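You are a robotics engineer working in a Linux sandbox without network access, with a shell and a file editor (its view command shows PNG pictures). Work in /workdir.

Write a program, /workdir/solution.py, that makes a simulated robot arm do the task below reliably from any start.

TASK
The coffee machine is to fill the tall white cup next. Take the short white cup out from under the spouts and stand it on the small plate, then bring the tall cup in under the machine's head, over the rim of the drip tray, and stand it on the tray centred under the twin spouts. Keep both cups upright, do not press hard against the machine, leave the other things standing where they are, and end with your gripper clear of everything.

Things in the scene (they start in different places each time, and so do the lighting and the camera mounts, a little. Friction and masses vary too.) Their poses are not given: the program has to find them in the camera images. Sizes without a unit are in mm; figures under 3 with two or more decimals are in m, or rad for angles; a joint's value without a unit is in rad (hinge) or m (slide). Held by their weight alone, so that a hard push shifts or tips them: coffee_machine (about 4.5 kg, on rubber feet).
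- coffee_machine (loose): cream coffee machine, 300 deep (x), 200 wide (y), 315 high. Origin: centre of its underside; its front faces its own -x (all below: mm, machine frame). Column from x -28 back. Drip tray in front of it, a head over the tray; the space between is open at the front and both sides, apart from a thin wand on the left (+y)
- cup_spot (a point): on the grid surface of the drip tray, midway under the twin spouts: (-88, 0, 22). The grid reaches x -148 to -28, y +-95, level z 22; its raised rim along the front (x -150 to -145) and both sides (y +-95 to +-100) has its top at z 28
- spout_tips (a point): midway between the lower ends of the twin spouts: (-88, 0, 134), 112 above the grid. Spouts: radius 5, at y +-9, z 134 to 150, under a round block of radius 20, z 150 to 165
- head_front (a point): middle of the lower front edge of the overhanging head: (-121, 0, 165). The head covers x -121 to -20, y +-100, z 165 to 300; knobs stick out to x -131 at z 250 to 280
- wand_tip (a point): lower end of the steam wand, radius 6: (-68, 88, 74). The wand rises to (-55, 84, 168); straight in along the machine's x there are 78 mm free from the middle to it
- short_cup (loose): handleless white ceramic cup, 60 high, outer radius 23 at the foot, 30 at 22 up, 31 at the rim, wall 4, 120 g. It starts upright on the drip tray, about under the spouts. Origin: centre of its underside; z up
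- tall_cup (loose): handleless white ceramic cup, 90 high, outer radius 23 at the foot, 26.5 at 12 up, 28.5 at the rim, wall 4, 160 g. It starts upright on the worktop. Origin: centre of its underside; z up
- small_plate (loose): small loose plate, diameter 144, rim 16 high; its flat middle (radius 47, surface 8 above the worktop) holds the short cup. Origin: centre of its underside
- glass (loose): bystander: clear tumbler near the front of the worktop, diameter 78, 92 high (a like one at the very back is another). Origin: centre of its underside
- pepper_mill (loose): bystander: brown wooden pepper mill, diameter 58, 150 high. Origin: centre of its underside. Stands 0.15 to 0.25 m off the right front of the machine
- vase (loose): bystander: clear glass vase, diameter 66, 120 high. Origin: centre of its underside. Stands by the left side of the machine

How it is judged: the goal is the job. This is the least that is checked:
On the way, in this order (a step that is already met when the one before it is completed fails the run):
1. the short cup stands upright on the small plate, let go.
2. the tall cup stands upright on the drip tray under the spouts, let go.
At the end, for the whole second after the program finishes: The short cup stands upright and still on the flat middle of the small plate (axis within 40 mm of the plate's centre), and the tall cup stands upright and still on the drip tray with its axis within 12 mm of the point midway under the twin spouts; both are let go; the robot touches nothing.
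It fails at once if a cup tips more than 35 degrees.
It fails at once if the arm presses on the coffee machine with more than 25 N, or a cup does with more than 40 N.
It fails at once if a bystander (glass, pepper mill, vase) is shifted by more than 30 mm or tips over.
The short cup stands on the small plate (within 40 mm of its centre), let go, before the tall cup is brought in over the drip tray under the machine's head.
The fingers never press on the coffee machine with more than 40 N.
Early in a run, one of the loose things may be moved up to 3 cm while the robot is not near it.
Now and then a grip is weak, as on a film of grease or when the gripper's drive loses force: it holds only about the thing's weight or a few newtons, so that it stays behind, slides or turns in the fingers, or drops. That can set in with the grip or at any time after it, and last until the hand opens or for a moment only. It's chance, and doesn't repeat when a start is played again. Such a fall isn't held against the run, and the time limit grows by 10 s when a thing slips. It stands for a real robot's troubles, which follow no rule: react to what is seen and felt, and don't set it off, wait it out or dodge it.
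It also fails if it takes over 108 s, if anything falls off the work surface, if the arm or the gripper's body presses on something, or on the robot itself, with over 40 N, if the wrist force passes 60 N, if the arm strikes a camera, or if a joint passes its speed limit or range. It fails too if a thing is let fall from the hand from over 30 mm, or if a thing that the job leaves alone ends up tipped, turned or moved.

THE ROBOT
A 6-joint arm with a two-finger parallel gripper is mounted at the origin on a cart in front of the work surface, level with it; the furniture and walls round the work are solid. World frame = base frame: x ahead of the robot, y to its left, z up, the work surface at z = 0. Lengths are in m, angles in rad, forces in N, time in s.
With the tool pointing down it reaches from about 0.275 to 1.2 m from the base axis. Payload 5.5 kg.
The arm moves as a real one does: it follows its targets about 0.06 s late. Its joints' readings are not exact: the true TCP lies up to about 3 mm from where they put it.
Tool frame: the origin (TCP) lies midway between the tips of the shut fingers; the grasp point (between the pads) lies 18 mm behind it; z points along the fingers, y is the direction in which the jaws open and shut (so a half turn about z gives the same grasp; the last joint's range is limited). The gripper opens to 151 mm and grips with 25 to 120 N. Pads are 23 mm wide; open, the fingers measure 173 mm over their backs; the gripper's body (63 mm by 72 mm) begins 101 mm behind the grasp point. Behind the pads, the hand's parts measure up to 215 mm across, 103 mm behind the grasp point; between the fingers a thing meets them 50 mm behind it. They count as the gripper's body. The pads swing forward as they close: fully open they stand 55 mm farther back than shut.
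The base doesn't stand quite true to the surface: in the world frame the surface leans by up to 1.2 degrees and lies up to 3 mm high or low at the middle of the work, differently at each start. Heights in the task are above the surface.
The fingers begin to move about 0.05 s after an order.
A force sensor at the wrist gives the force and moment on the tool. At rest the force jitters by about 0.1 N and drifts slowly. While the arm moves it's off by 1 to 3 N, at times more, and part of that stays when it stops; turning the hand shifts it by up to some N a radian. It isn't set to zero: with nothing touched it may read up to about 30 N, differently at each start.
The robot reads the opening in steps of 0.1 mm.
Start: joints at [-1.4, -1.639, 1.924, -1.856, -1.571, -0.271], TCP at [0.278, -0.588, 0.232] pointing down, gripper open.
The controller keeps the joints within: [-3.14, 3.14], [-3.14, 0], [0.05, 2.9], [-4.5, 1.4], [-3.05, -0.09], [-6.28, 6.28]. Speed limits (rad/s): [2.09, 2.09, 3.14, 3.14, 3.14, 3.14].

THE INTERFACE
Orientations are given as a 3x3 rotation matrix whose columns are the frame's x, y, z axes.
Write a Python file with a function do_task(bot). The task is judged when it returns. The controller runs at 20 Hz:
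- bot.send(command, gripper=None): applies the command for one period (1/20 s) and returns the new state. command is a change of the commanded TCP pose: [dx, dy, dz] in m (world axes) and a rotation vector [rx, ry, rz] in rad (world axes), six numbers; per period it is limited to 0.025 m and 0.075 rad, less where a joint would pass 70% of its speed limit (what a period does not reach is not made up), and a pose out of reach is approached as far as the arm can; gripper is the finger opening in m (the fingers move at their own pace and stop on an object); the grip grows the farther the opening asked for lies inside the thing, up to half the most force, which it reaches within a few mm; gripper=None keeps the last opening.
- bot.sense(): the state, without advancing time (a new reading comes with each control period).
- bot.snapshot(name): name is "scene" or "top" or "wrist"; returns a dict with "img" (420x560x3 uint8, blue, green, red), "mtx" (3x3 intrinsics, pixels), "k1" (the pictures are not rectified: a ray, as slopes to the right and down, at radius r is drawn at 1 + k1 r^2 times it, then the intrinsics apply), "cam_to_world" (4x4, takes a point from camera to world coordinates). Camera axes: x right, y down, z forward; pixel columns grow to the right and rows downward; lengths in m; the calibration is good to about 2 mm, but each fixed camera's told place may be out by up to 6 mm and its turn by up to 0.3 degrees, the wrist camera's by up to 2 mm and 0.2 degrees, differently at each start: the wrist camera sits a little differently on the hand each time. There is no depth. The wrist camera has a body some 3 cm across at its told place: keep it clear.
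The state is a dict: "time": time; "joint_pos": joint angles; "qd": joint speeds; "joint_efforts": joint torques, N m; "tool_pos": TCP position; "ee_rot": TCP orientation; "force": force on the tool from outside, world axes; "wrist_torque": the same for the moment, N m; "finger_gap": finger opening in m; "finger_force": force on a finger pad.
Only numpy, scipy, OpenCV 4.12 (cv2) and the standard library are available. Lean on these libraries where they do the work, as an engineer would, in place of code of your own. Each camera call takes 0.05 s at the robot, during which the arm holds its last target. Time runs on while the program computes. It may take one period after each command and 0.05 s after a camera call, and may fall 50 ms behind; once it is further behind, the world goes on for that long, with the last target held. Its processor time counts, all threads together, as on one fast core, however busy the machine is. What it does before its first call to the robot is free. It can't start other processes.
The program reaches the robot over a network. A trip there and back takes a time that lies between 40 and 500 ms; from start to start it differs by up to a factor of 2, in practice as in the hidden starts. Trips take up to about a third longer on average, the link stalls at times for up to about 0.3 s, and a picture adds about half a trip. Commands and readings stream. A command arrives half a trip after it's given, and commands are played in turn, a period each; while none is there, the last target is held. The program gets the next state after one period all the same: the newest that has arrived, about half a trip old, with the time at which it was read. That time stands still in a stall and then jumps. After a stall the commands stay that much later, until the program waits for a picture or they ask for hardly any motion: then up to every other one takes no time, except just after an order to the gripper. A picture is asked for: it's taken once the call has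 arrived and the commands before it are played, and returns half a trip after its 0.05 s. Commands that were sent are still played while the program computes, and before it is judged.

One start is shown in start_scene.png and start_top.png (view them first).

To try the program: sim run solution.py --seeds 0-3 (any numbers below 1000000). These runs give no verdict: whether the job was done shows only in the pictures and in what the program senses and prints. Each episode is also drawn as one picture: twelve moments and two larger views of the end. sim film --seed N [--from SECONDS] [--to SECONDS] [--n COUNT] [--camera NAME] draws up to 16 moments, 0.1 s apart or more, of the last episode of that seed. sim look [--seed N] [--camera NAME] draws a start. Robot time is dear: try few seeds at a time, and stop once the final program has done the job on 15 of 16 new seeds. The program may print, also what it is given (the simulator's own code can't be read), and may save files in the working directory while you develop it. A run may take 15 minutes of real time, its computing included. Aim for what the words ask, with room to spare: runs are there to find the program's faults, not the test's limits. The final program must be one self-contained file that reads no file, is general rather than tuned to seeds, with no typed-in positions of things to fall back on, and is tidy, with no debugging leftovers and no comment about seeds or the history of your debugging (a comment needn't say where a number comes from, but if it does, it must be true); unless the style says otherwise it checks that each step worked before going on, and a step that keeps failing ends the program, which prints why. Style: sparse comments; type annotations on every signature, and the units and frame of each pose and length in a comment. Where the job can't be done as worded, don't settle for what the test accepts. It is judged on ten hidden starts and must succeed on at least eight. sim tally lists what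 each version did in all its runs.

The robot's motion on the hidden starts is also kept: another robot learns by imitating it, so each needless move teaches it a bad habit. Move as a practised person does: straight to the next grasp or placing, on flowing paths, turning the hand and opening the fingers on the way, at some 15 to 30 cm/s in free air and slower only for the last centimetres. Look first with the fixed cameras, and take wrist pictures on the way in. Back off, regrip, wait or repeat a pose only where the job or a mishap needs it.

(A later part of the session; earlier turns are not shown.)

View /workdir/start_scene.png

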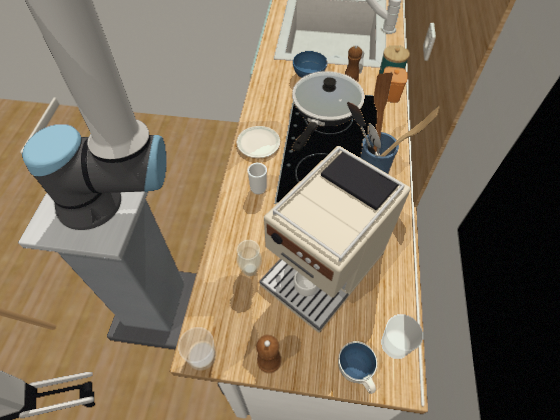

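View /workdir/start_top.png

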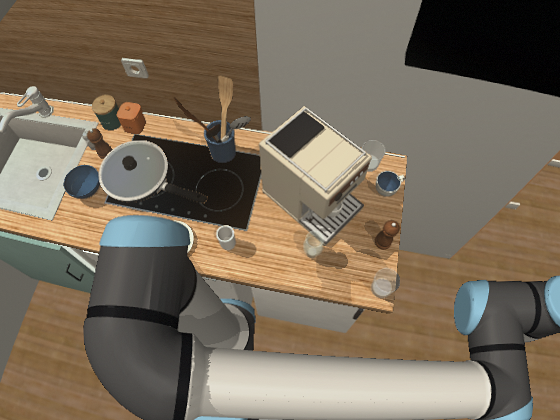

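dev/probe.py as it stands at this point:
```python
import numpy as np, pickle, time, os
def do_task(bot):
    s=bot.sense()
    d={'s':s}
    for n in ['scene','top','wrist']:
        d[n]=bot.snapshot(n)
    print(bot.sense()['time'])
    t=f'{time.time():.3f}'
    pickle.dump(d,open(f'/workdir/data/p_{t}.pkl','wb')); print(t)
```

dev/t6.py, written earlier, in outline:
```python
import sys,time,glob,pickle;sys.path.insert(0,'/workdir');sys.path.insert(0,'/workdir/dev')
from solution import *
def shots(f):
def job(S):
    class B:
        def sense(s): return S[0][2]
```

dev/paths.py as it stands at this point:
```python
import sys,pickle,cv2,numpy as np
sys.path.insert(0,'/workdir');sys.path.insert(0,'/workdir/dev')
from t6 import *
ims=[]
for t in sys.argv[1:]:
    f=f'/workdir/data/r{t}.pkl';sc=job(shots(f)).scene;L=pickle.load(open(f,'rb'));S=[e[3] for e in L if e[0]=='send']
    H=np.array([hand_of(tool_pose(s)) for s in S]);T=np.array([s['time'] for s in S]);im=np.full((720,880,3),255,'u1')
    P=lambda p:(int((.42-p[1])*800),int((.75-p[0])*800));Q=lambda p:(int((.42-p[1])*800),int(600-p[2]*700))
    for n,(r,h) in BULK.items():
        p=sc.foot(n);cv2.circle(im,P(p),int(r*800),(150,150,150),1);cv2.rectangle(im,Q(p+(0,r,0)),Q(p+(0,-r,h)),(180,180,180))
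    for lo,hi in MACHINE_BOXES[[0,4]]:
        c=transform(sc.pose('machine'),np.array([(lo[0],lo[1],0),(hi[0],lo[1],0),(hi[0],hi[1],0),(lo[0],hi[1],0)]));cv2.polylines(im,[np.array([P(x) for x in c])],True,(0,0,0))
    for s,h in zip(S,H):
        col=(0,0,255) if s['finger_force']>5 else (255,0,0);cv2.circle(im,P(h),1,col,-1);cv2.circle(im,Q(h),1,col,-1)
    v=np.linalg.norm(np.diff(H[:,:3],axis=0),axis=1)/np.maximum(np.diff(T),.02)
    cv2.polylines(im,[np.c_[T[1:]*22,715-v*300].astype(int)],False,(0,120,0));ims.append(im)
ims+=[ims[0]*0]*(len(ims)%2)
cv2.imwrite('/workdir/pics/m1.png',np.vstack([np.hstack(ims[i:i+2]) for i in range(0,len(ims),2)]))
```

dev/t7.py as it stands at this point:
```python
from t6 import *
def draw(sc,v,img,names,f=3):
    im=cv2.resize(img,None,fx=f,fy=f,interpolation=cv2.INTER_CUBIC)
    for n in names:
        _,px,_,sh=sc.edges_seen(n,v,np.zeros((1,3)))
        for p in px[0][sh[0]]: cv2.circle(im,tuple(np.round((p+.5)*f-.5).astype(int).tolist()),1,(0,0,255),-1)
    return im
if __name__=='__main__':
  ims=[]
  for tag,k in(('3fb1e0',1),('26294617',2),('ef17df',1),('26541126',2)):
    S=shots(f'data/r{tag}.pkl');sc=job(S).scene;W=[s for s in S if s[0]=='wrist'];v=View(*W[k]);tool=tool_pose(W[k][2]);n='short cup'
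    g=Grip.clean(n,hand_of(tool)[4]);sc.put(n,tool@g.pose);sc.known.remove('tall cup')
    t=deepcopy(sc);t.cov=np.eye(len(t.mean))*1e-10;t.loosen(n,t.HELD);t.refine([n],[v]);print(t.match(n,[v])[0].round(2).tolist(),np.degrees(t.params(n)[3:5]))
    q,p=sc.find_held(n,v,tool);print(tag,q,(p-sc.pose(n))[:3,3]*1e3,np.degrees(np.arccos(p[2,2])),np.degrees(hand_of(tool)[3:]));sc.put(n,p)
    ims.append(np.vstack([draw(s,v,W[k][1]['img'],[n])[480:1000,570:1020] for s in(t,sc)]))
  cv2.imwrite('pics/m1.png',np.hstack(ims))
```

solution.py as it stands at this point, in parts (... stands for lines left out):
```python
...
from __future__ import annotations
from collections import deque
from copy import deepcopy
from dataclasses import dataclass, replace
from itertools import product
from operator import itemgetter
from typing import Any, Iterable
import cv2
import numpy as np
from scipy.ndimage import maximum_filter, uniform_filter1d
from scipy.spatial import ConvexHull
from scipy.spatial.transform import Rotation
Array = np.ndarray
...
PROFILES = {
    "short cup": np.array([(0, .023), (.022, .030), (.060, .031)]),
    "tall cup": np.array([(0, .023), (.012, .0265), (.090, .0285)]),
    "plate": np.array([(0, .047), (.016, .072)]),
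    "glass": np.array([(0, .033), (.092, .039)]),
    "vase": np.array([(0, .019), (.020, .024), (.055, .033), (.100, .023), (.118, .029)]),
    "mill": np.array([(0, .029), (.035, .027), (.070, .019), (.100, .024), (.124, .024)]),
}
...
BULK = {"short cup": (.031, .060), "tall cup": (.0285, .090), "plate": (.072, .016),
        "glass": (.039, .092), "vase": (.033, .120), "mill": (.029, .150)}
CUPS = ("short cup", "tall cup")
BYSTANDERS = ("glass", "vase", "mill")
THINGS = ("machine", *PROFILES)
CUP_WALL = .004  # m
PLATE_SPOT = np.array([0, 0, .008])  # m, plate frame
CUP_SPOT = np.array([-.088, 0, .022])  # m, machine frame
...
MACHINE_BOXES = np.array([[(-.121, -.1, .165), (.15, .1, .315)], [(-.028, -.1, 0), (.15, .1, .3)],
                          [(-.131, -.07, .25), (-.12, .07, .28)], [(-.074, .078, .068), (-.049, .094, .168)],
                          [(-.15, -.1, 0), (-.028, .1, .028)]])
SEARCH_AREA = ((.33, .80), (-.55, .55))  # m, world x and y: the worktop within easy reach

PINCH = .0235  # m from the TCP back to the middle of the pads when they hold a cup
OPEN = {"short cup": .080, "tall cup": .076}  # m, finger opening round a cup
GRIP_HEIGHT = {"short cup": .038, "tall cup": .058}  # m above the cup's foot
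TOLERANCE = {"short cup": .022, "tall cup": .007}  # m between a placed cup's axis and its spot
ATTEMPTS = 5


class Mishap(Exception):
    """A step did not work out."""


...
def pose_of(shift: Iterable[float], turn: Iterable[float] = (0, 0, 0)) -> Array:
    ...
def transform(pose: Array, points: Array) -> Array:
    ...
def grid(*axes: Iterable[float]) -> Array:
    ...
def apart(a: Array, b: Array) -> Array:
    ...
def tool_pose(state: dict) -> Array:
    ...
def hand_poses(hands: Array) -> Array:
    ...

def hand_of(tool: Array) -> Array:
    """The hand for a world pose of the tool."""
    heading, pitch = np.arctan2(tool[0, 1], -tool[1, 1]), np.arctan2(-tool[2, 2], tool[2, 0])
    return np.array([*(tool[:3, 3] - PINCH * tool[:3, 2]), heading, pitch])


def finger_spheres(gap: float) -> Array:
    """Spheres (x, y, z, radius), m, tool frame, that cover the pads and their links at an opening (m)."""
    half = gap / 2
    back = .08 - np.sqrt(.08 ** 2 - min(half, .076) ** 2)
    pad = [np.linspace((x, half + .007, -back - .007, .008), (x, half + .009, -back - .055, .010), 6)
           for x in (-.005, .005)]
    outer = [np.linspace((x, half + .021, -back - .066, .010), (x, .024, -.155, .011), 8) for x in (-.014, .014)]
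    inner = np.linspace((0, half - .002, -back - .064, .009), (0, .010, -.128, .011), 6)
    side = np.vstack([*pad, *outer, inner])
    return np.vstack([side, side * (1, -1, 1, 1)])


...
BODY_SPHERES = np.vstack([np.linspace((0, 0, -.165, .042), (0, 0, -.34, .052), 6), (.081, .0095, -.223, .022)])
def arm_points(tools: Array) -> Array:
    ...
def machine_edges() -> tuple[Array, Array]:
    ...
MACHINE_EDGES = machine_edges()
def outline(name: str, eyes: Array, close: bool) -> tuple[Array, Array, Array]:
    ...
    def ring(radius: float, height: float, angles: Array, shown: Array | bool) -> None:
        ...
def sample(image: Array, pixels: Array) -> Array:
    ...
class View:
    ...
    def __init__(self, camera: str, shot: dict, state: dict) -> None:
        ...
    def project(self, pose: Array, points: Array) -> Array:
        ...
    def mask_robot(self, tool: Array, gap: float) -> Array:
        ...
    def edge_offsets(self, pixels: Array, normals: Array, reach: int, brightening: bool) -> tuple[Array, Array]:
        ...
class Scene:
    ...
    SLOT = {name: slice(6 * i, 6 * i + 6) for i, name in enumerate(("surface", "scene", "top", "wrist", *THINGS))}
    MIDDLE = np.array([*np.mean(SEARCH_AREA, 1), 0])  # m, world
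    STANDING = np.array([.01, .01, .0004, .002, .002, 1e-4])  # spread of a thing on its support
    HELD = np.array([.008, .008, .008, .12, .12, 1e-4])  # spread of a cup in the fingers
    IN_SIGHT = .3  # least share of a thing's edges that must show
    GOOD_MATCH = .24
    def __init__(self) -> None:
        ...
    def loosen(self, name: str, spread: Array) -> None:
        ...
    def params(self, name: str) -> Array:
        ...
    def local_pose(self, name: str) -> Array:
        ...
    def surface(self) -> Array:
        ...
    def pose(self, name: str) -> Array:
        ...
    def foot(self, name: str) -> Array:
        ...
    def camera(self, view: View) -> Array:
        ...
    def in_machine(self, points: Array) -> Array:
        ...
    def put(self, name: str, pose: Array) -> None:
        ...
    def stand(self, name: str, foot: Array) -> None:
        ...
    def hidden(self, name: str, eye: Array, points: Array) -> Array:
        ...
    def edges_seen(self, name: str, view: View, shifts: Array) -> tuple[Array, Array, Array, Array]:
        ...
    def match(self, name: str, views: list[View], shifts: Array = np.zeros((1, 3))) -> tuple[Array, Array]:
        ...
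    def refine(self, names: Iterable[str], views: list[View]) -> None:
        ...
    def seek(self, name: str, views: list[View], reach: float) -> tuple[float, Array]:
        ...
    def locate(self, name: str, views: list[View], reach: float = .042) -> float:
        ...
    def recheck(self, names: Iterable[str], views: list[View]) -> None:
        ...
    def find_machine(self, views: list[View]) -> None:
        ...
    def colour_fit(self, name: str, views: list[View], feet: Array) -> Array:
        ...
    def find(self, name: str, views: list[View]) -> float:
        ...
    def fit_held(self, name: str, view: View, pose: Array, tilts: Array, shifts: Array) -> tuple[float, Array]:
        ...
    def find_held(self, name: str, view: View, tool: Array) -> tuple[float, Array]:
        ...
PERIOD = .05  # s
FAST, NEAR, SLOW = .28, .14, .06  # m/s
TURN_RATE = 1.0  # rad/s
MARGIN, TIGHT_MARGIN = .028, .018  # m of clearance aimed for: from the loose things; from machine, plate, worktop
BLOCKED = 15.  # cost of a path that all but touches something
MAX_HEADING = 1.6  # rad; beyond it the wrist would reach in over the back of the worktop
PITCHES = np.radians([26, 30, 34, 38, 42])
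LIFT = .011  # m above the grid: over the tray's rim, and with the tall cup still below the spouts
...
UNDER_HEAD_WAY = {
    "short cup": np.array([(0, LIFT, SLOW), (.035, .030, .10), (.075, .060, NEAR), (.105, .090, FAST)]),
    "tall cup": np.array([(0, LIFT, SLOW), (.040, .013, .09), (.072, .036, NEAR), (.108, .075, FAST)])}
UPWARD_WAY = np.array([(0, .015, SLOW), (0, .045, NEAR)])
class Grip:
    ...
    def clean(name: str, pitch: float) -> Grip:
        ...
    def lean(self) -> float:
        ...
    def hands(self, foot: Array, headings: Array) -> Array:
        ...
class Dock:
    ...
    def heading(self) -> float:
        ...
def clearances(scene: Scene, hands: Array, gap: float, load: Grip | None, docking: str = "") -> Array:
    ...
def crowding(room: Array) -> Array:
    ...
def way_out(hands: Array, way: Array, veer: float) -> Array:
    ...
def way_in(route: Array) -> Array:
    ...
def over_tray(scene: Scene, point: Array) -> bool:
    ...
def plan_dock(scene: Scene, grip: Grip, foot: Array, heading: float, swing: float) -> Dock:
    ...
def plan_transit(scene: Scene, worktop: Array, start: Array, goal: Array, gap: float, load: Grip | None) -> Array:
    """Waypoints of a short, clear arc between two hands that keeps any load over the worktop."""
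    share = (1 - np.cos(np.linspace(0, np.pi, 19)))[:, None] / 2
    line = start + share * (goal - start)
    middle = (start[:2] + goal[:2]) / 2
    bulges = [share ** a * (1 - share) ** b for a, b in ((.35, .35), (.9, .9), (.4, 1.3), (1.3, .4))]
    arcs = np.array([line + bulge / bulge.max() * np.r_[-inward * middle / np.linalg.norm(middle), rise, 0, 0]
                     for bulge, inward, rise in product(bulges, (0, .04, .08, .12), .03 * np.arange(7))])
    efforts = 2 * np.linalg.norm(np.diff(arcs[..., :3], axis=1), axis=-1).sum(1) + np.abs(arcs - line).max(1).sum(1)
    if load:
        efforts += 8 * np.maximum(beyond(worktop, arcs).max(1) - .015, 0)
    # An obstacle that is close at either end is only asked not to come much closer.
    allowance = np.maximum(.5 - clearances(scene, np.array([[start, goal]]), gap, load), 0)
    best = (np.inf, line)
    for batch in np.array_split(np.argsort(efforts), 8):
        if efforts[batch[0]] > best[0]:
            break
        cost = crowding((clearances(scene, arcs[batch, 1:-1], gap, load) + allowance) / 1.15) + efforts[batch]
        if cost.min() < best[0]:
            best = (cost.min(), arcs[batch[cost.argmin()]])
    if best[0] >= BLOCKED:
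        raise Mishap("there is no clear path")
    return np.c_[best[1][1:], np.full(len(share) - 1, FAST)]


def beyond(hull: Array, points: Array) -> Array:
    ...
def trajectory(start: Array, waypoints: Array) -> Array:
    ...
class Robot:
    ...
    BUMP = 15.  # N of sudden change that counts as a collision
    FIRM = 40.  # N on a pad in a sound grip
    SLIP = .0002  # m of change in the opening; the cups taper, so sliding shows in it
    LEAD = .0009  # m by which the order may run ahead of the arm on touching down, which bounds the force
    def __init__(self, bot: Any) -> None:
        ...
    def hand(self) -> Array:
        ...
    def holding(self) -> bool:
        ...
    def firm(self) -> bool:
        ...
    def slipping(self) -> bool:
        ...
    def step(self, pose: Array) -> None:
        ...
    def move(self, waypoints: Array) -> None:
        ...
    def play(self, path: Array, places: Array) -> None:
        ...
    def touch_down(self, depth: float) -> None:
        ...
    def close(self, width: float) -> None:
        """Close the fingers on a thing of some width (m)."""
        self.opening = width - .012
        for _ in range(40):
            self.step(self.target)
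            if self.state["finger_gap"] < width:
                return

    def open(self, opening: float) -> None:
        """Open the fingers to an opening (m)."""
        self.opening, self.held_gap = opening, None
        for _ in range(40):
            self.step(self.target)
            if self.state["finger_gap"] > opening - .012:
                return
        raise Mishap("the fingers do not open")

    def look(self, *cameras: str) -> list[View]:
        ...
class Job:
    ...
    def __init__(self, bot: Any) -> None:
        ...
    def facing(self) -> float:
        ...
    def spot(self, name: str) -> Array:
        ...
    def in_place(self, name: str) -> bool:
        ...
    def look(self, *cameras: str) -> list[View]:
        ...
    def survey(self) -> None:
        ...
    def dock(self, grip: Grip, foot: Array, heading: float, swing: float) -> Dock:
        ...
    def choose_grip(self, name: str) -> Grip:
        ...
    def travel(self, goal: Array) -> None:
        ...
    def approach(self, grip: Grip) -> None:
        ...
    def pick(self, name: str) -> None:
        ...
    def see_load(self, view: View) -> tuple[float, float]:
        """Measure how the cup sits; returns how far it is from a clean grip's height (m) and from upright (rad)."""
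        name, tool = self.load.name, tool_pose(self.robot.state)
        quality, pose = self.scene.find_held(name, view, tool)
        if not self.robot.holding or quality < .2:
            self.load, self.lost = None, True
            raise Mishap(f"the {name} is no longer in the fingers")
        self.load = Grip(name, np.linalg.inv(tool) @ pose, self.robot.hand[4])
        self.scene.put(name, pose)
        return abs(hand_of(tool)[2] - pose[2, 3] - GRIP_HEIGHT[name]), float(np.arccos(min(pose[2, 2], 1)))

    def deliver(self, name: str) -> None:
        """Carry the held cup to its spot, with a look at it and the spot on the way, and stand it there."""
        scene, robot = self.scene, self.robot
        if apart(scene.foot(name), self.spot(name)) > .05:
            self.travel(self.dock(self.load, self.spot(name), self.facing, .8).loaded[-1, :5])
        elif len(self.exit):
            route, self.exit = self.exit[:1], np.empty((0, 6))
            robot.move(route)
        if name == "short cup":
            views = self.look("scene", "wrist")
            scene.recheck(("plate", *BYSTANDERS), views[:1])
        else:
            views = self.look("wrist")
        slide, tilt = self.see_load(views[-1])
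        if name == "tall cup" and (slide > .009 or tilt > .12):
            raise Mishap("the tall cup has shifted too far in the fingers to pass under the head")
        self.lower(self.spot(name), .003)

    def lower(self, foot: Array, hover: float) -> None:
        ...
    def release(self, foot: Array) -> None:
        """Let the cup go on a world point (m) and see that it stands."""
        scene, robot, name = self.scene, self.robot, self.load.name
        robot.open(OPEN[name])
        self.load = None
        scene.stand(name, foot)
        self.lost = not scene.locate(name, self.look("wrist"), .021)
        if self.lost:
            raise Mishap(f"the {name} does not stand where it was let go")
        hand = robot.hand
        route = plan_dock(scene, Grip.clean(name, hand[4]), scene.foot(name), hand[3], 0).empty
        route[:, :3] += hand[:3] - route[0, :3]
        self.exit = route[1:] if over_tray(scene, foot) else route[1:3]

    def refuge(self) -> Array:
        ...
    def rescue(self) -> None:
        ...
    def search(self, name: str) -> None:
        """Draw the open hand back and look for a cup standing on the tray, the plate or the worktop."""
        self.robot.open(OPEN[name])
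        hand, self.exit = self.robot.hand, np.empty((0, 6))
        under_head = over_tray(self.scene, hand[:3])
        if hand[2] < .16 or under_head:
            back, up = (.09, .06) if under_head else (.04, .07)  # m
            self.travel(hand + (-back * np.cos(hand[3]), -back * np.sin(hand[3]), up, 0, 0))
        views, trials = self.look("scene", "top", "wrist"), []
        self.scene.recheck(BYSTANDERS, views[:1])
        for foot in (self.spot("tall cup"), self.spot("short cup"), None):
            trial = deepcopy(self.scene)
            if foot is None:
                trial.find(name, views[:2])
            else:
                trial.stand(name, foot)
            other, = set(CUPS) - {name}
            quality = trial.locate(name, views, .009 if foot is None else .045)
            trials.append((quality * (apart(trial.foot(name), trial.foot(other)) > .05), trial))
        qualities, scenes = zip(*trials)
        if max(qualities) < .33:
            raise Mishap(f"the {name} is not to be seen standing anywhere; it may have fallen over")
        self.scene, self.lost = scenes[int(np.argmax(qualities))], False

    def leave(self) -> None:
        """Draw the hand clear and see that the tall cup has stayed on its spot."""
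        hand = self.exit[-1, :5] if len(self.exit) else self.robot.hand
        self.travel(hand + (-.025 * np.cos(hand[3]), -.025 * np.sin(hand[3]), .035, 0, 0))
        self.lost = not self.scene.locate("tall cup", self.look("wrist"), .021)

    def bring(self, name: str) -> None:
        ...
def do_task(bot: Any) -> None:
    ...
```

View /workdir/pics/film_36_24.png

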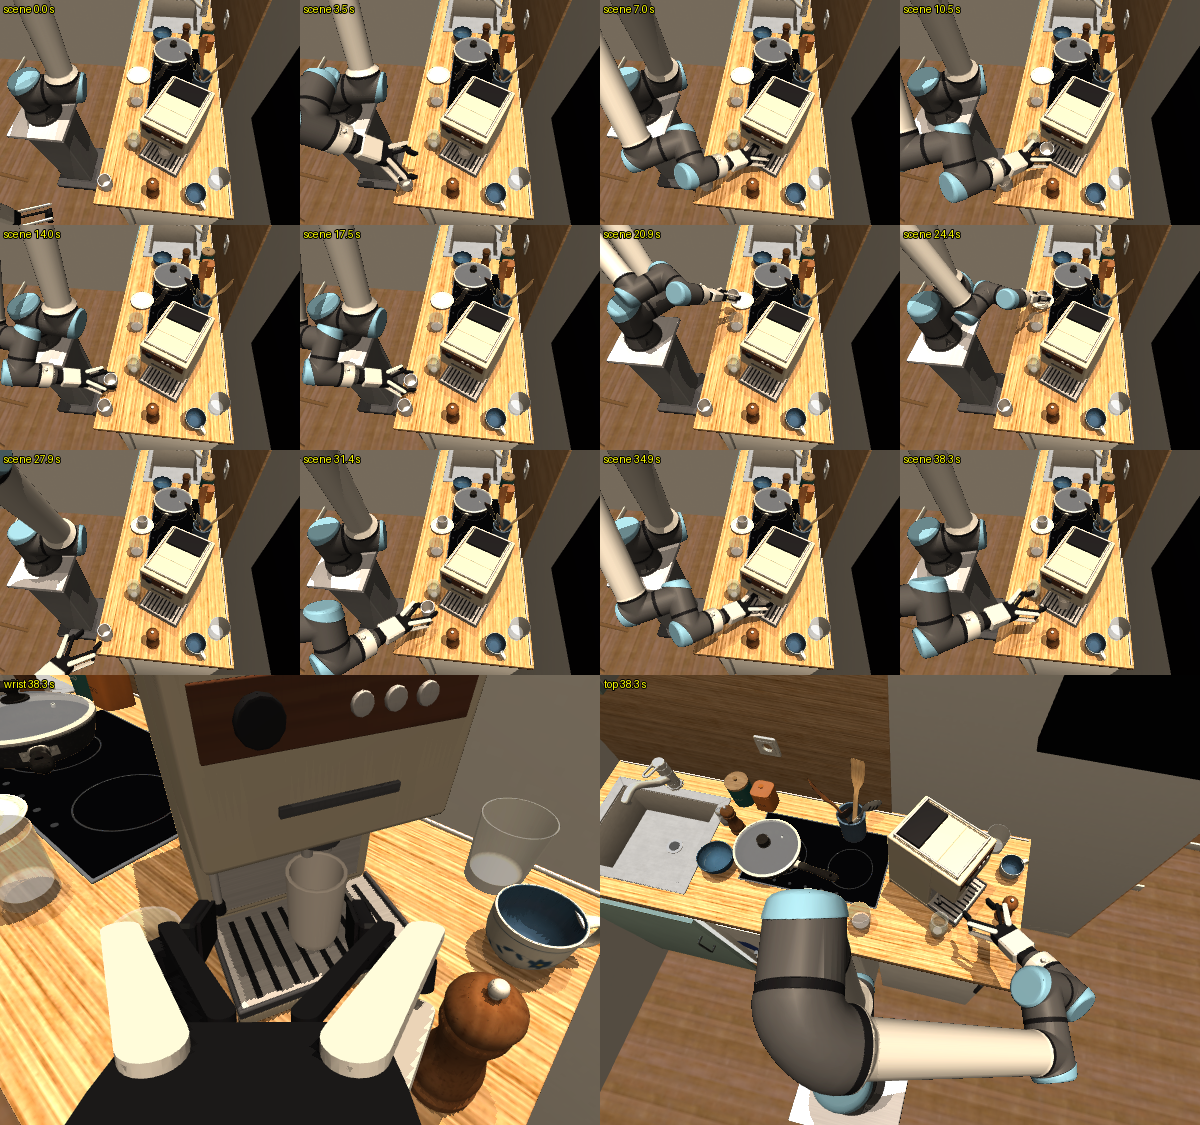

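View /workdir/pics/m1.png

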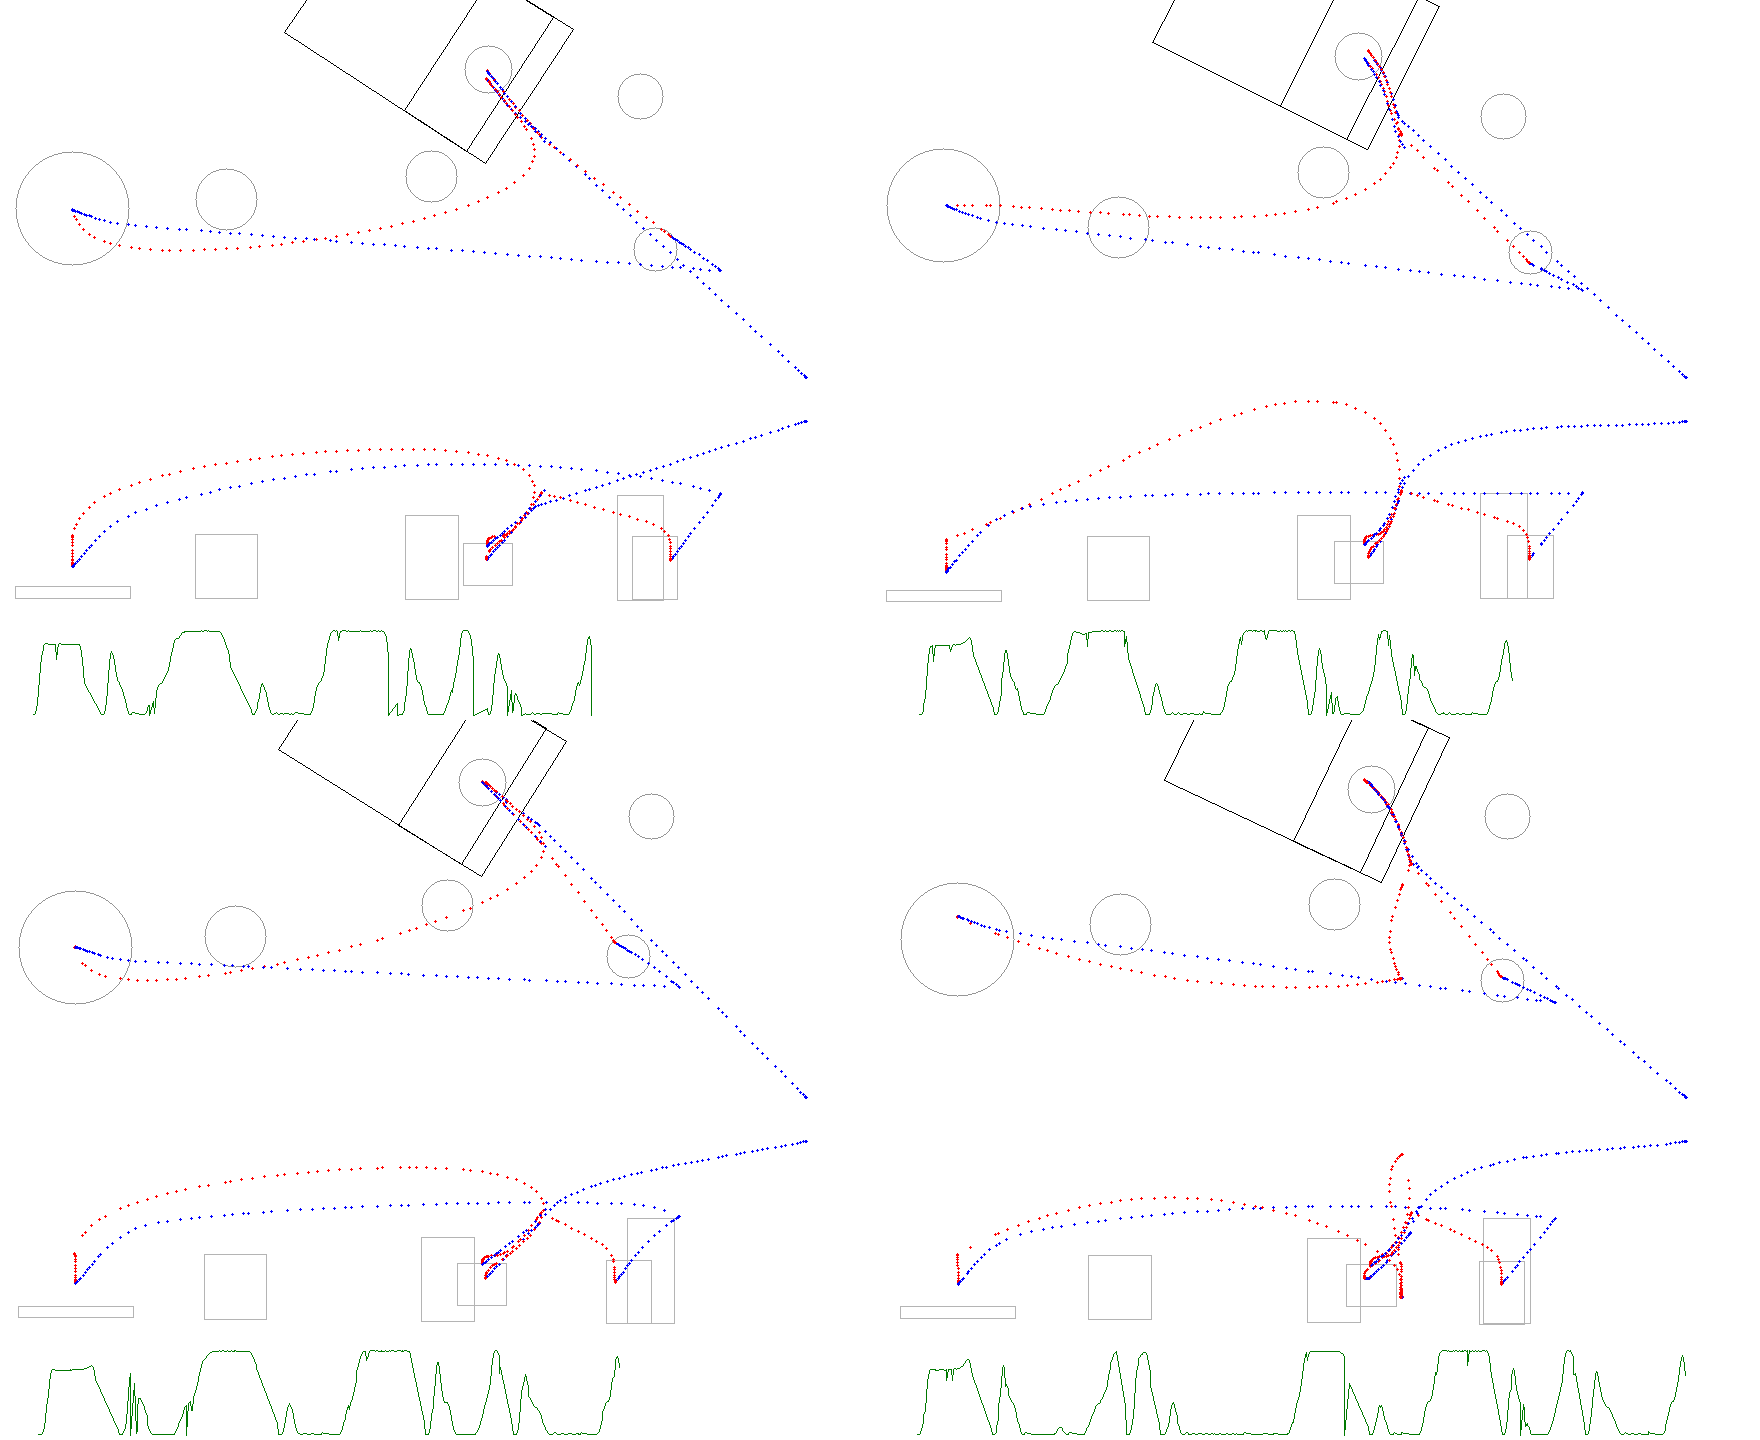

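```bash
cd /workdir; python3 - <<'E'
s=open('solution.py').read()
def rep(a,b):
    global s
    assert s.count(a)==1,a
    s=s.replace(a,b)
rep("ATTEMPTS = 5","HOVER = {\"short cup\": .004, \"tall cup\": .003}  # m above its spot, from where a cup feels its way down\nATTEMPTS = 7")
rep("self.lower(self.spot(name), .003)","self.lower(self.spot(name), HOVER[name])")
rep("((.35, .35), (.9, .9), (.4, 1.3), (1.3, .4))","((.25, .25), (.8, .8), (.3, .9), (.9, .3))")
rep('''        if not self.robot.holding or quality < .2:
            self.load, self.lost = None, True
            raise Mishap(f"the {name} is no longer in the fingers")
''','''        if not self.robot.holding or (quality < .3 and self.robot.state["finger_force"] < 1):
            self.load, self.lost = None, True
            raise Mishap(f"the {name} is no longer in the fingers")
        if quality < .3:  # felt but not made out
            pose = tool @ self.load.pose
''')
rep('''        for _ in range(40):
            self.step(self.target)
            if self.state["finger_gap"] < width:
                return
''','''        touching = 0  # periods
        for _ in range(40):
            self.step(self.target)
            touching += self.state["finger_gap"] < width
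            if self.firm or touching > 3:
                return
''')
rep('''        hand = self.exit[-1, :5] if len(self.exit) else self.robot.hand
        self.travel(hand + (-.025 * np.cos(hand[3]), -.025 * np.sin(hand[3]), .035, 0, 0))
''','''        outside = self.way_clear("tall cup")[-1, :5]
        self.travel(drawn_back(outside, .025, .035))
''')
rep('''        hand = robot.hand
        route = plan_dock(scene, Grip.clean(name, hand[4]), scene.foot(name), hand[3], 0).empty
        route[:, :3] += hand[:3] - route[0, :3]
        self.exit = route[1:] if over_tray(scene, foot) else route[1:3]
''','''        route = self.way_clear(name)
        route[:, :3] += robot.hand[:3] - route[0, :3]
        self.exit = route[1:] if over_tray(scene, foot) else route[1:3]

    def way_clear(self, name: str) -> Array:
        """Waypoints that lead the open hand, turned as it is, from a standing cup."""
        heading, pitch = self.robot.hand[3:]
        return plan_dock(self.scene, Grip.clean(name, pitch), self.scene.foot(name), heading, 0).empty
''')
rep('''            back, up = (.09, .06) if under_head else (.04, .07)  # m
            self.travel(hand + (-back * np.cos(hand[3]), -back * np.sin(hand[3]), up, 0, 0))
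''','''            self.travel(drawn_back(hand, .09, .06) if under_head else drawn_back(hand, .04, .07))
''')
rep('''def finger_spheres(''','''def drawn_back(hand: Array, back: float, up: float) -> Array:
    """A hand moved back along its heading and up (m)."""
    return hand + (-back * np.cos(hand[3]), -back * np.sin(hand[3]), up, 0, 0)


def finger_spheres(''')
open('solution.py','w').write(s)
import pickle
for t in '80c56f'.split():
    L=pickle.load(open(f'/workdir/data/r{t}.pkl','rb'));p=None
    for e in L:
        if e[0]=='snap': continue
        s=e[-1];k=(round(s['finger_gap']*1e4),round(s['finger_force']/8))
        if k!=p and s['finger_gap']<.063: print(f"({s['time']:.2f} z{s['tool_pos'][2]*1e3:.0f} {s['finger_gap']*1e3:.2f} {s['finger_force']:.0f}N)",end=' ')
        p=k
E
cat solution.py dev/rec.py > dev/cur.py
cat > dev/probe.py <<'E'
import pickle, os
def do_task(bot):
    d={'s':bot.sense()}
    for n in ['scene','top']: d[n]=bot.snapshot(n)
    t=os.urandom(3).hex();pickle.dump(d,open(f'/workdir/data/p{t}.pkl','wb')); print(t)
E
sim run dev/probe.py --seeds 100-139 | grep -v -e peaks -e printed | paste - - | awk '{print $2,$NF}' | tr -d : > dev/ptags.txt
cat > dev/t8.py <<'E'
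from t6 import *
from t7 import draw
import solution
np.set_printoptions(precision=2)
Q=[];f0=Scene.find
def f(s,n,v): q=f0(s,n,v);Q.append(q);return q
Scene.find=f;ims=[]
for l in open('dev/ptags.txt').read().split('\n')[:40]:
    seed,t=l.split();d=pickle.load(open(f'data/p{t}.pkl','rb'));S=[(n,d[n],d['s']) for n in('scene','top')];Q.clear()
    try:
        j=job(S);sc=j.scene;cur=j.robot.hand;out=[]
        ims.append(draw(sc,View(*S[0]),d['scene']['img'],sc.known,1)[100:420,160:420].copy())
        for n in CUPS:
            g=j.choose_grip(n);d1=j.dock(g,sc.foot(n),j.facing,.8);d2=j.dock(g,j.spot(n),j.facing,.8)
            a1=plan_transit(sc,j.worktop,cur,d1.empty[-1,:5],OPEN[n],None);a2=plan_transit(sc,j.worktop,d1.loaded[-1,:5],d2.loaded[-1,:5],.06,g)
            C=[clearances(sc,x[None,:,:5],gp,l,dk)[0] for x,gp,l,dk in[(a1,OPEN[n],None,''),(d1.empty,OPEN[n],None,n),(d1.loaded,.06,g,n),(a2,.06,g,''),(d2.loaded,.06,g,n),(d2.empty,OPEN[n],None,n)]]
            k=np.argmin([c.min() for c in C]);out.append(f'{np.degrees([*d1.empty[0,3:5],d2.heading]).astype(int)} room {C[k].min():.2f}@{k}/{C[k].argmin()} z{a2[:,2].max():.2f}')
            sc.stand(n,j.spot(n));cur=d2.empty[2,:5]
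        print(seed,np.array(Q),int(np.degrees(j.facing)),*out)
    except Mishap as m: print(seed,np.array(Q),'MISHAP',m)
ims+=[ims[0]*0]*(40-len(ims))
cv2.imwrite('pics/m1.png',np.vstack([np.hstack(ims[i:i+8]) for i in range(0,40,8)]))
E
OMP_NUM_THREADS=1 python3 dev/t8.py
```

View /workdir/pics/m1.png

```text
(6.46 z46 61.83 10N) (6.76 z46 60.09 63N) (19.77 z52 56.49 6N) (20.07 z52 53.01 30N) (20.32 z52 56.72 0N) (21.13 z52 53.82 15N) (21.43 z52 52.78 62N) (24.03 z93 52.78 9N) (27.59 z70 52.78 63N) (27.79 z70 55.33 0N) (27.82 z70 60.44 0N) (29.12 z70 57.65 0N) (29.16 z70 52.78 63N) (30.97 z81 53.24 43N) (34.12 z70 54.75 1N) 100 [0.64 0.24 0.46 0.44 0.4 ] 58 [39 25 58] room 0.71@4/8 z0.23 [62 29 39] room 0.94@4/2 z0.23
101 [0.63 0.59 0.5  0.39 0.41] 57 [43 25 62] room 0.71@4/8 z0.23 [71 25 39] room 0.86@5/11 z0.24
102 [0.65 0.66 0.38 0.37 0.38] 54 [40 25 63] room 0.71@4/8 z0.23 [54 25 40] room 1.13@5/11 z0.15
103 [0.51 0.59 0.48 0.34 0.42] 66 [47 25 66] room 0.71@4/8 z0.15 [75 34 52] room 0.67@4/2 z0.29
104 [0.45 0.49 0.35 0.38 0.33] 65 [51 42 69] room 0.62@4/8 z0.28 [65 25 42] room 1.02@4/11 z0.15
105 [0.57 0.61 0.55 0.43 0.45] 56 [42 42 69] room 0.62@4/8 z0.29 [56 25 37] room 0.70@5/10 z0.16
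106 [0.68 0.68 0.51 0.42 0.4 ] 59 [41 25 59] room 0.71@4/8 z0.20 [59 25 36] room 0.85@5/11 z0.16
107 [0.66 0.6  0.5  0.36 0.47] 61 [43 25 61] room 0.71@4/8 z0.23 [75 25 43] room 0.90@5/11 z0.23
108 [0.56 0.66 0.47 0.42 0.43] 67 [58 42 67] room 0.62@4/8 z0.29 [67 25 44] room 0.86@5/11 z0.16
109 [0.61 0.65 0.27 0.43 0.37] 57 [47 25 57] room 0.71@4/8 z0.15 [61 29 43] room 0.80@5/11 z0.24
110 [0.64 0.68 0.45 0.44 0.37] 56 [37 25 60] room 0.71@4/8 z0.23 [56 25 37] room 1.07@0/11 z0.16
111 [0.6  0.68 0.43 0.47 0.51] 62 [53 42 67] room 0.62@4/8 z0.29 [62 29 49] room 0.95@5/10 z0.16
112 [0.55 0.68 0.5  0.4  0.45] 56 [38 34 74] room 0.66@4/8 z0.26 [60 25 33] room 0.93@5/11 z0.24
113 [0.61 0.64 0.48 0.39 0.42] 62 [48 42 66] room 0.62@4/8 z0.29 [62 25 43] room 0.76@5/10 z0.16
114 [0.55 0.42 0.36 0.19] MISHAP the vase is not to be seen
115 [0.67 0.47 0.52 0.33 0.42] 56 [38 25 56] room 0.71@4/8 z0.15 [70 38 56] room 0.81@4/2 z0.29
116 [0.58 0.67 0.39 0.41 0.43] 67 [44 29 72] room 0.69@4/8 z0.23 [67 25 44] room 0.92@4/11 z0.23
117 [0.67 0.58 0.42 0.44 0.48] 57 [43 38 62] room 0.64@4/8 z0.23 [57 29 43] room 0.88@4/11 z0.15
118 [0.64 0.69 0.48 0.4  0.36] 65 [55 42 65] room 0.62@4/8 z0.17 [65 29 46] room 0.74@5/10 z0.23
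119 [0.67 0.61 0.51 0.42 0.43] 67 [53 42 67] room 0.62@4/8 z0.17 [76 34 49] room 0.52@4/2 z0.29
120 [0.67 0.58 0.53 0.38 0.45] 62 [44 38 62] room 0.64@4/8 z0.23 [76 25 44] room 0.88@5/11 z0.23
121 [0.68 0.69 0.42 0.39 0.38] 66 [39 25 66] room 0.44@0/11 z0.20 [66 25 39] room 0.68@5/10 z0.15
122 [0.56 0.66 0.37 0.42 0.42] 55 [36 38 73] room 0.64@4/8 z0.26 [64 25 36] room 1.02@0/8 z0.23
123 [0.57 0.59 0.46 0.46 0.47] 54 [36 25 54] room 0.71@4/8 z0.15 [77 29 36] room 0.88@4/2 z0.29
124 [0.67 0.53 0.52 0.43 0.44] 68 [45 25 68] room 0.63@1/11 z0.23 [77 25 45] room 0.71@5/11 z0.23
125 [0.58 0.43 0.44 0.35 0.46] 64 [50 29 73] room 0.69@4/8 z0.23 [64 25 46] room 0.79@5/11 z0.23
126 [0.65 0.6  0.44 0.43 0.4 ] 68 [50 42 68] room 0.51@0/12 z0.17 [68 34 50] room 0.43@4/11 z0.29
127 [0.68 0.58 0.23 0.42 0.48] 67 [44 25 67] room 0.71@4/8 z0.15 [76 29 48] room 0.84@4/2 z0.29
128 [0.58 0.64 0.49 0.44 0.45] 68 [50 42 68] room 0.62@4/8 z0.26 [68 29 45] room 0.57@4/11 z0.17
129 [0.57 0.66 0.51 0.38 0.47] 66 [53 38 76] room 0.64@4/8 z0.23 [66 29 53] room 0.90@4/2 z0.24
130 [0.58 0.68 0.51 0.34 0.44] 58 [40 34 76] room 0.66@4/8 z0.26 [58 25 44] room 0.98@5/11 z0.15
131 [0.67 0.61 0.53 0.42 0.46] 52 [30 25 62] room 0.71@4/8 z0.20 [71 25 30] room 0.96@1/0 z0.23
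132 [0.54 0.63 0.46 0.42 0.5 ] 61 [43 29 75] room 0.69@4/8 z0.23 [61 25 38] room 0.81@5/11 z0.24
133 [0.55 0.65 0.51 0.37 0.49] 59 [45 34 73] room 0.66@4/8 z0.26 [59 29 45] room 0.97@4/2 z0.16
134 [0.66 0.65 0.51 0.38 0.34] 66 [48 25 66] room 0.70@0/12 z0.23 [66 25 43] room 0.80@5/10 z0.15
135 [0.66 0.58 0.37 0.4  0.45] 68 [50 42 68] room 0.62@4/8 z0.15 [73 34 50] room 0.65@4/2 z0.29
136 [0.65 0.6  0.55 0.39 0.44] 58 [44 25 58] room 0.68@1/11 z0.15 [71 29 44] room 0.77@5/11 z0.26
137 [0.66 0.58 0.55 0.37 0.43] 62 [39 25 62] room 0.71@4/8 z0.15 [71 29 44] room 0.88@4/2 z0.26
138 [0.65 0.71 0.34 0.42 0.38] 58 [39 25 62] room 0.71@4/8 z0.23 [58 25 39] room 1.19@4/2 z0.16
139 [0.68 0.67 0.52 0.42 0.42] 51 [42 25 65] room 0.71@4/8 z0.23 [51 25 42] room 1.05@5/11 z0.15
```

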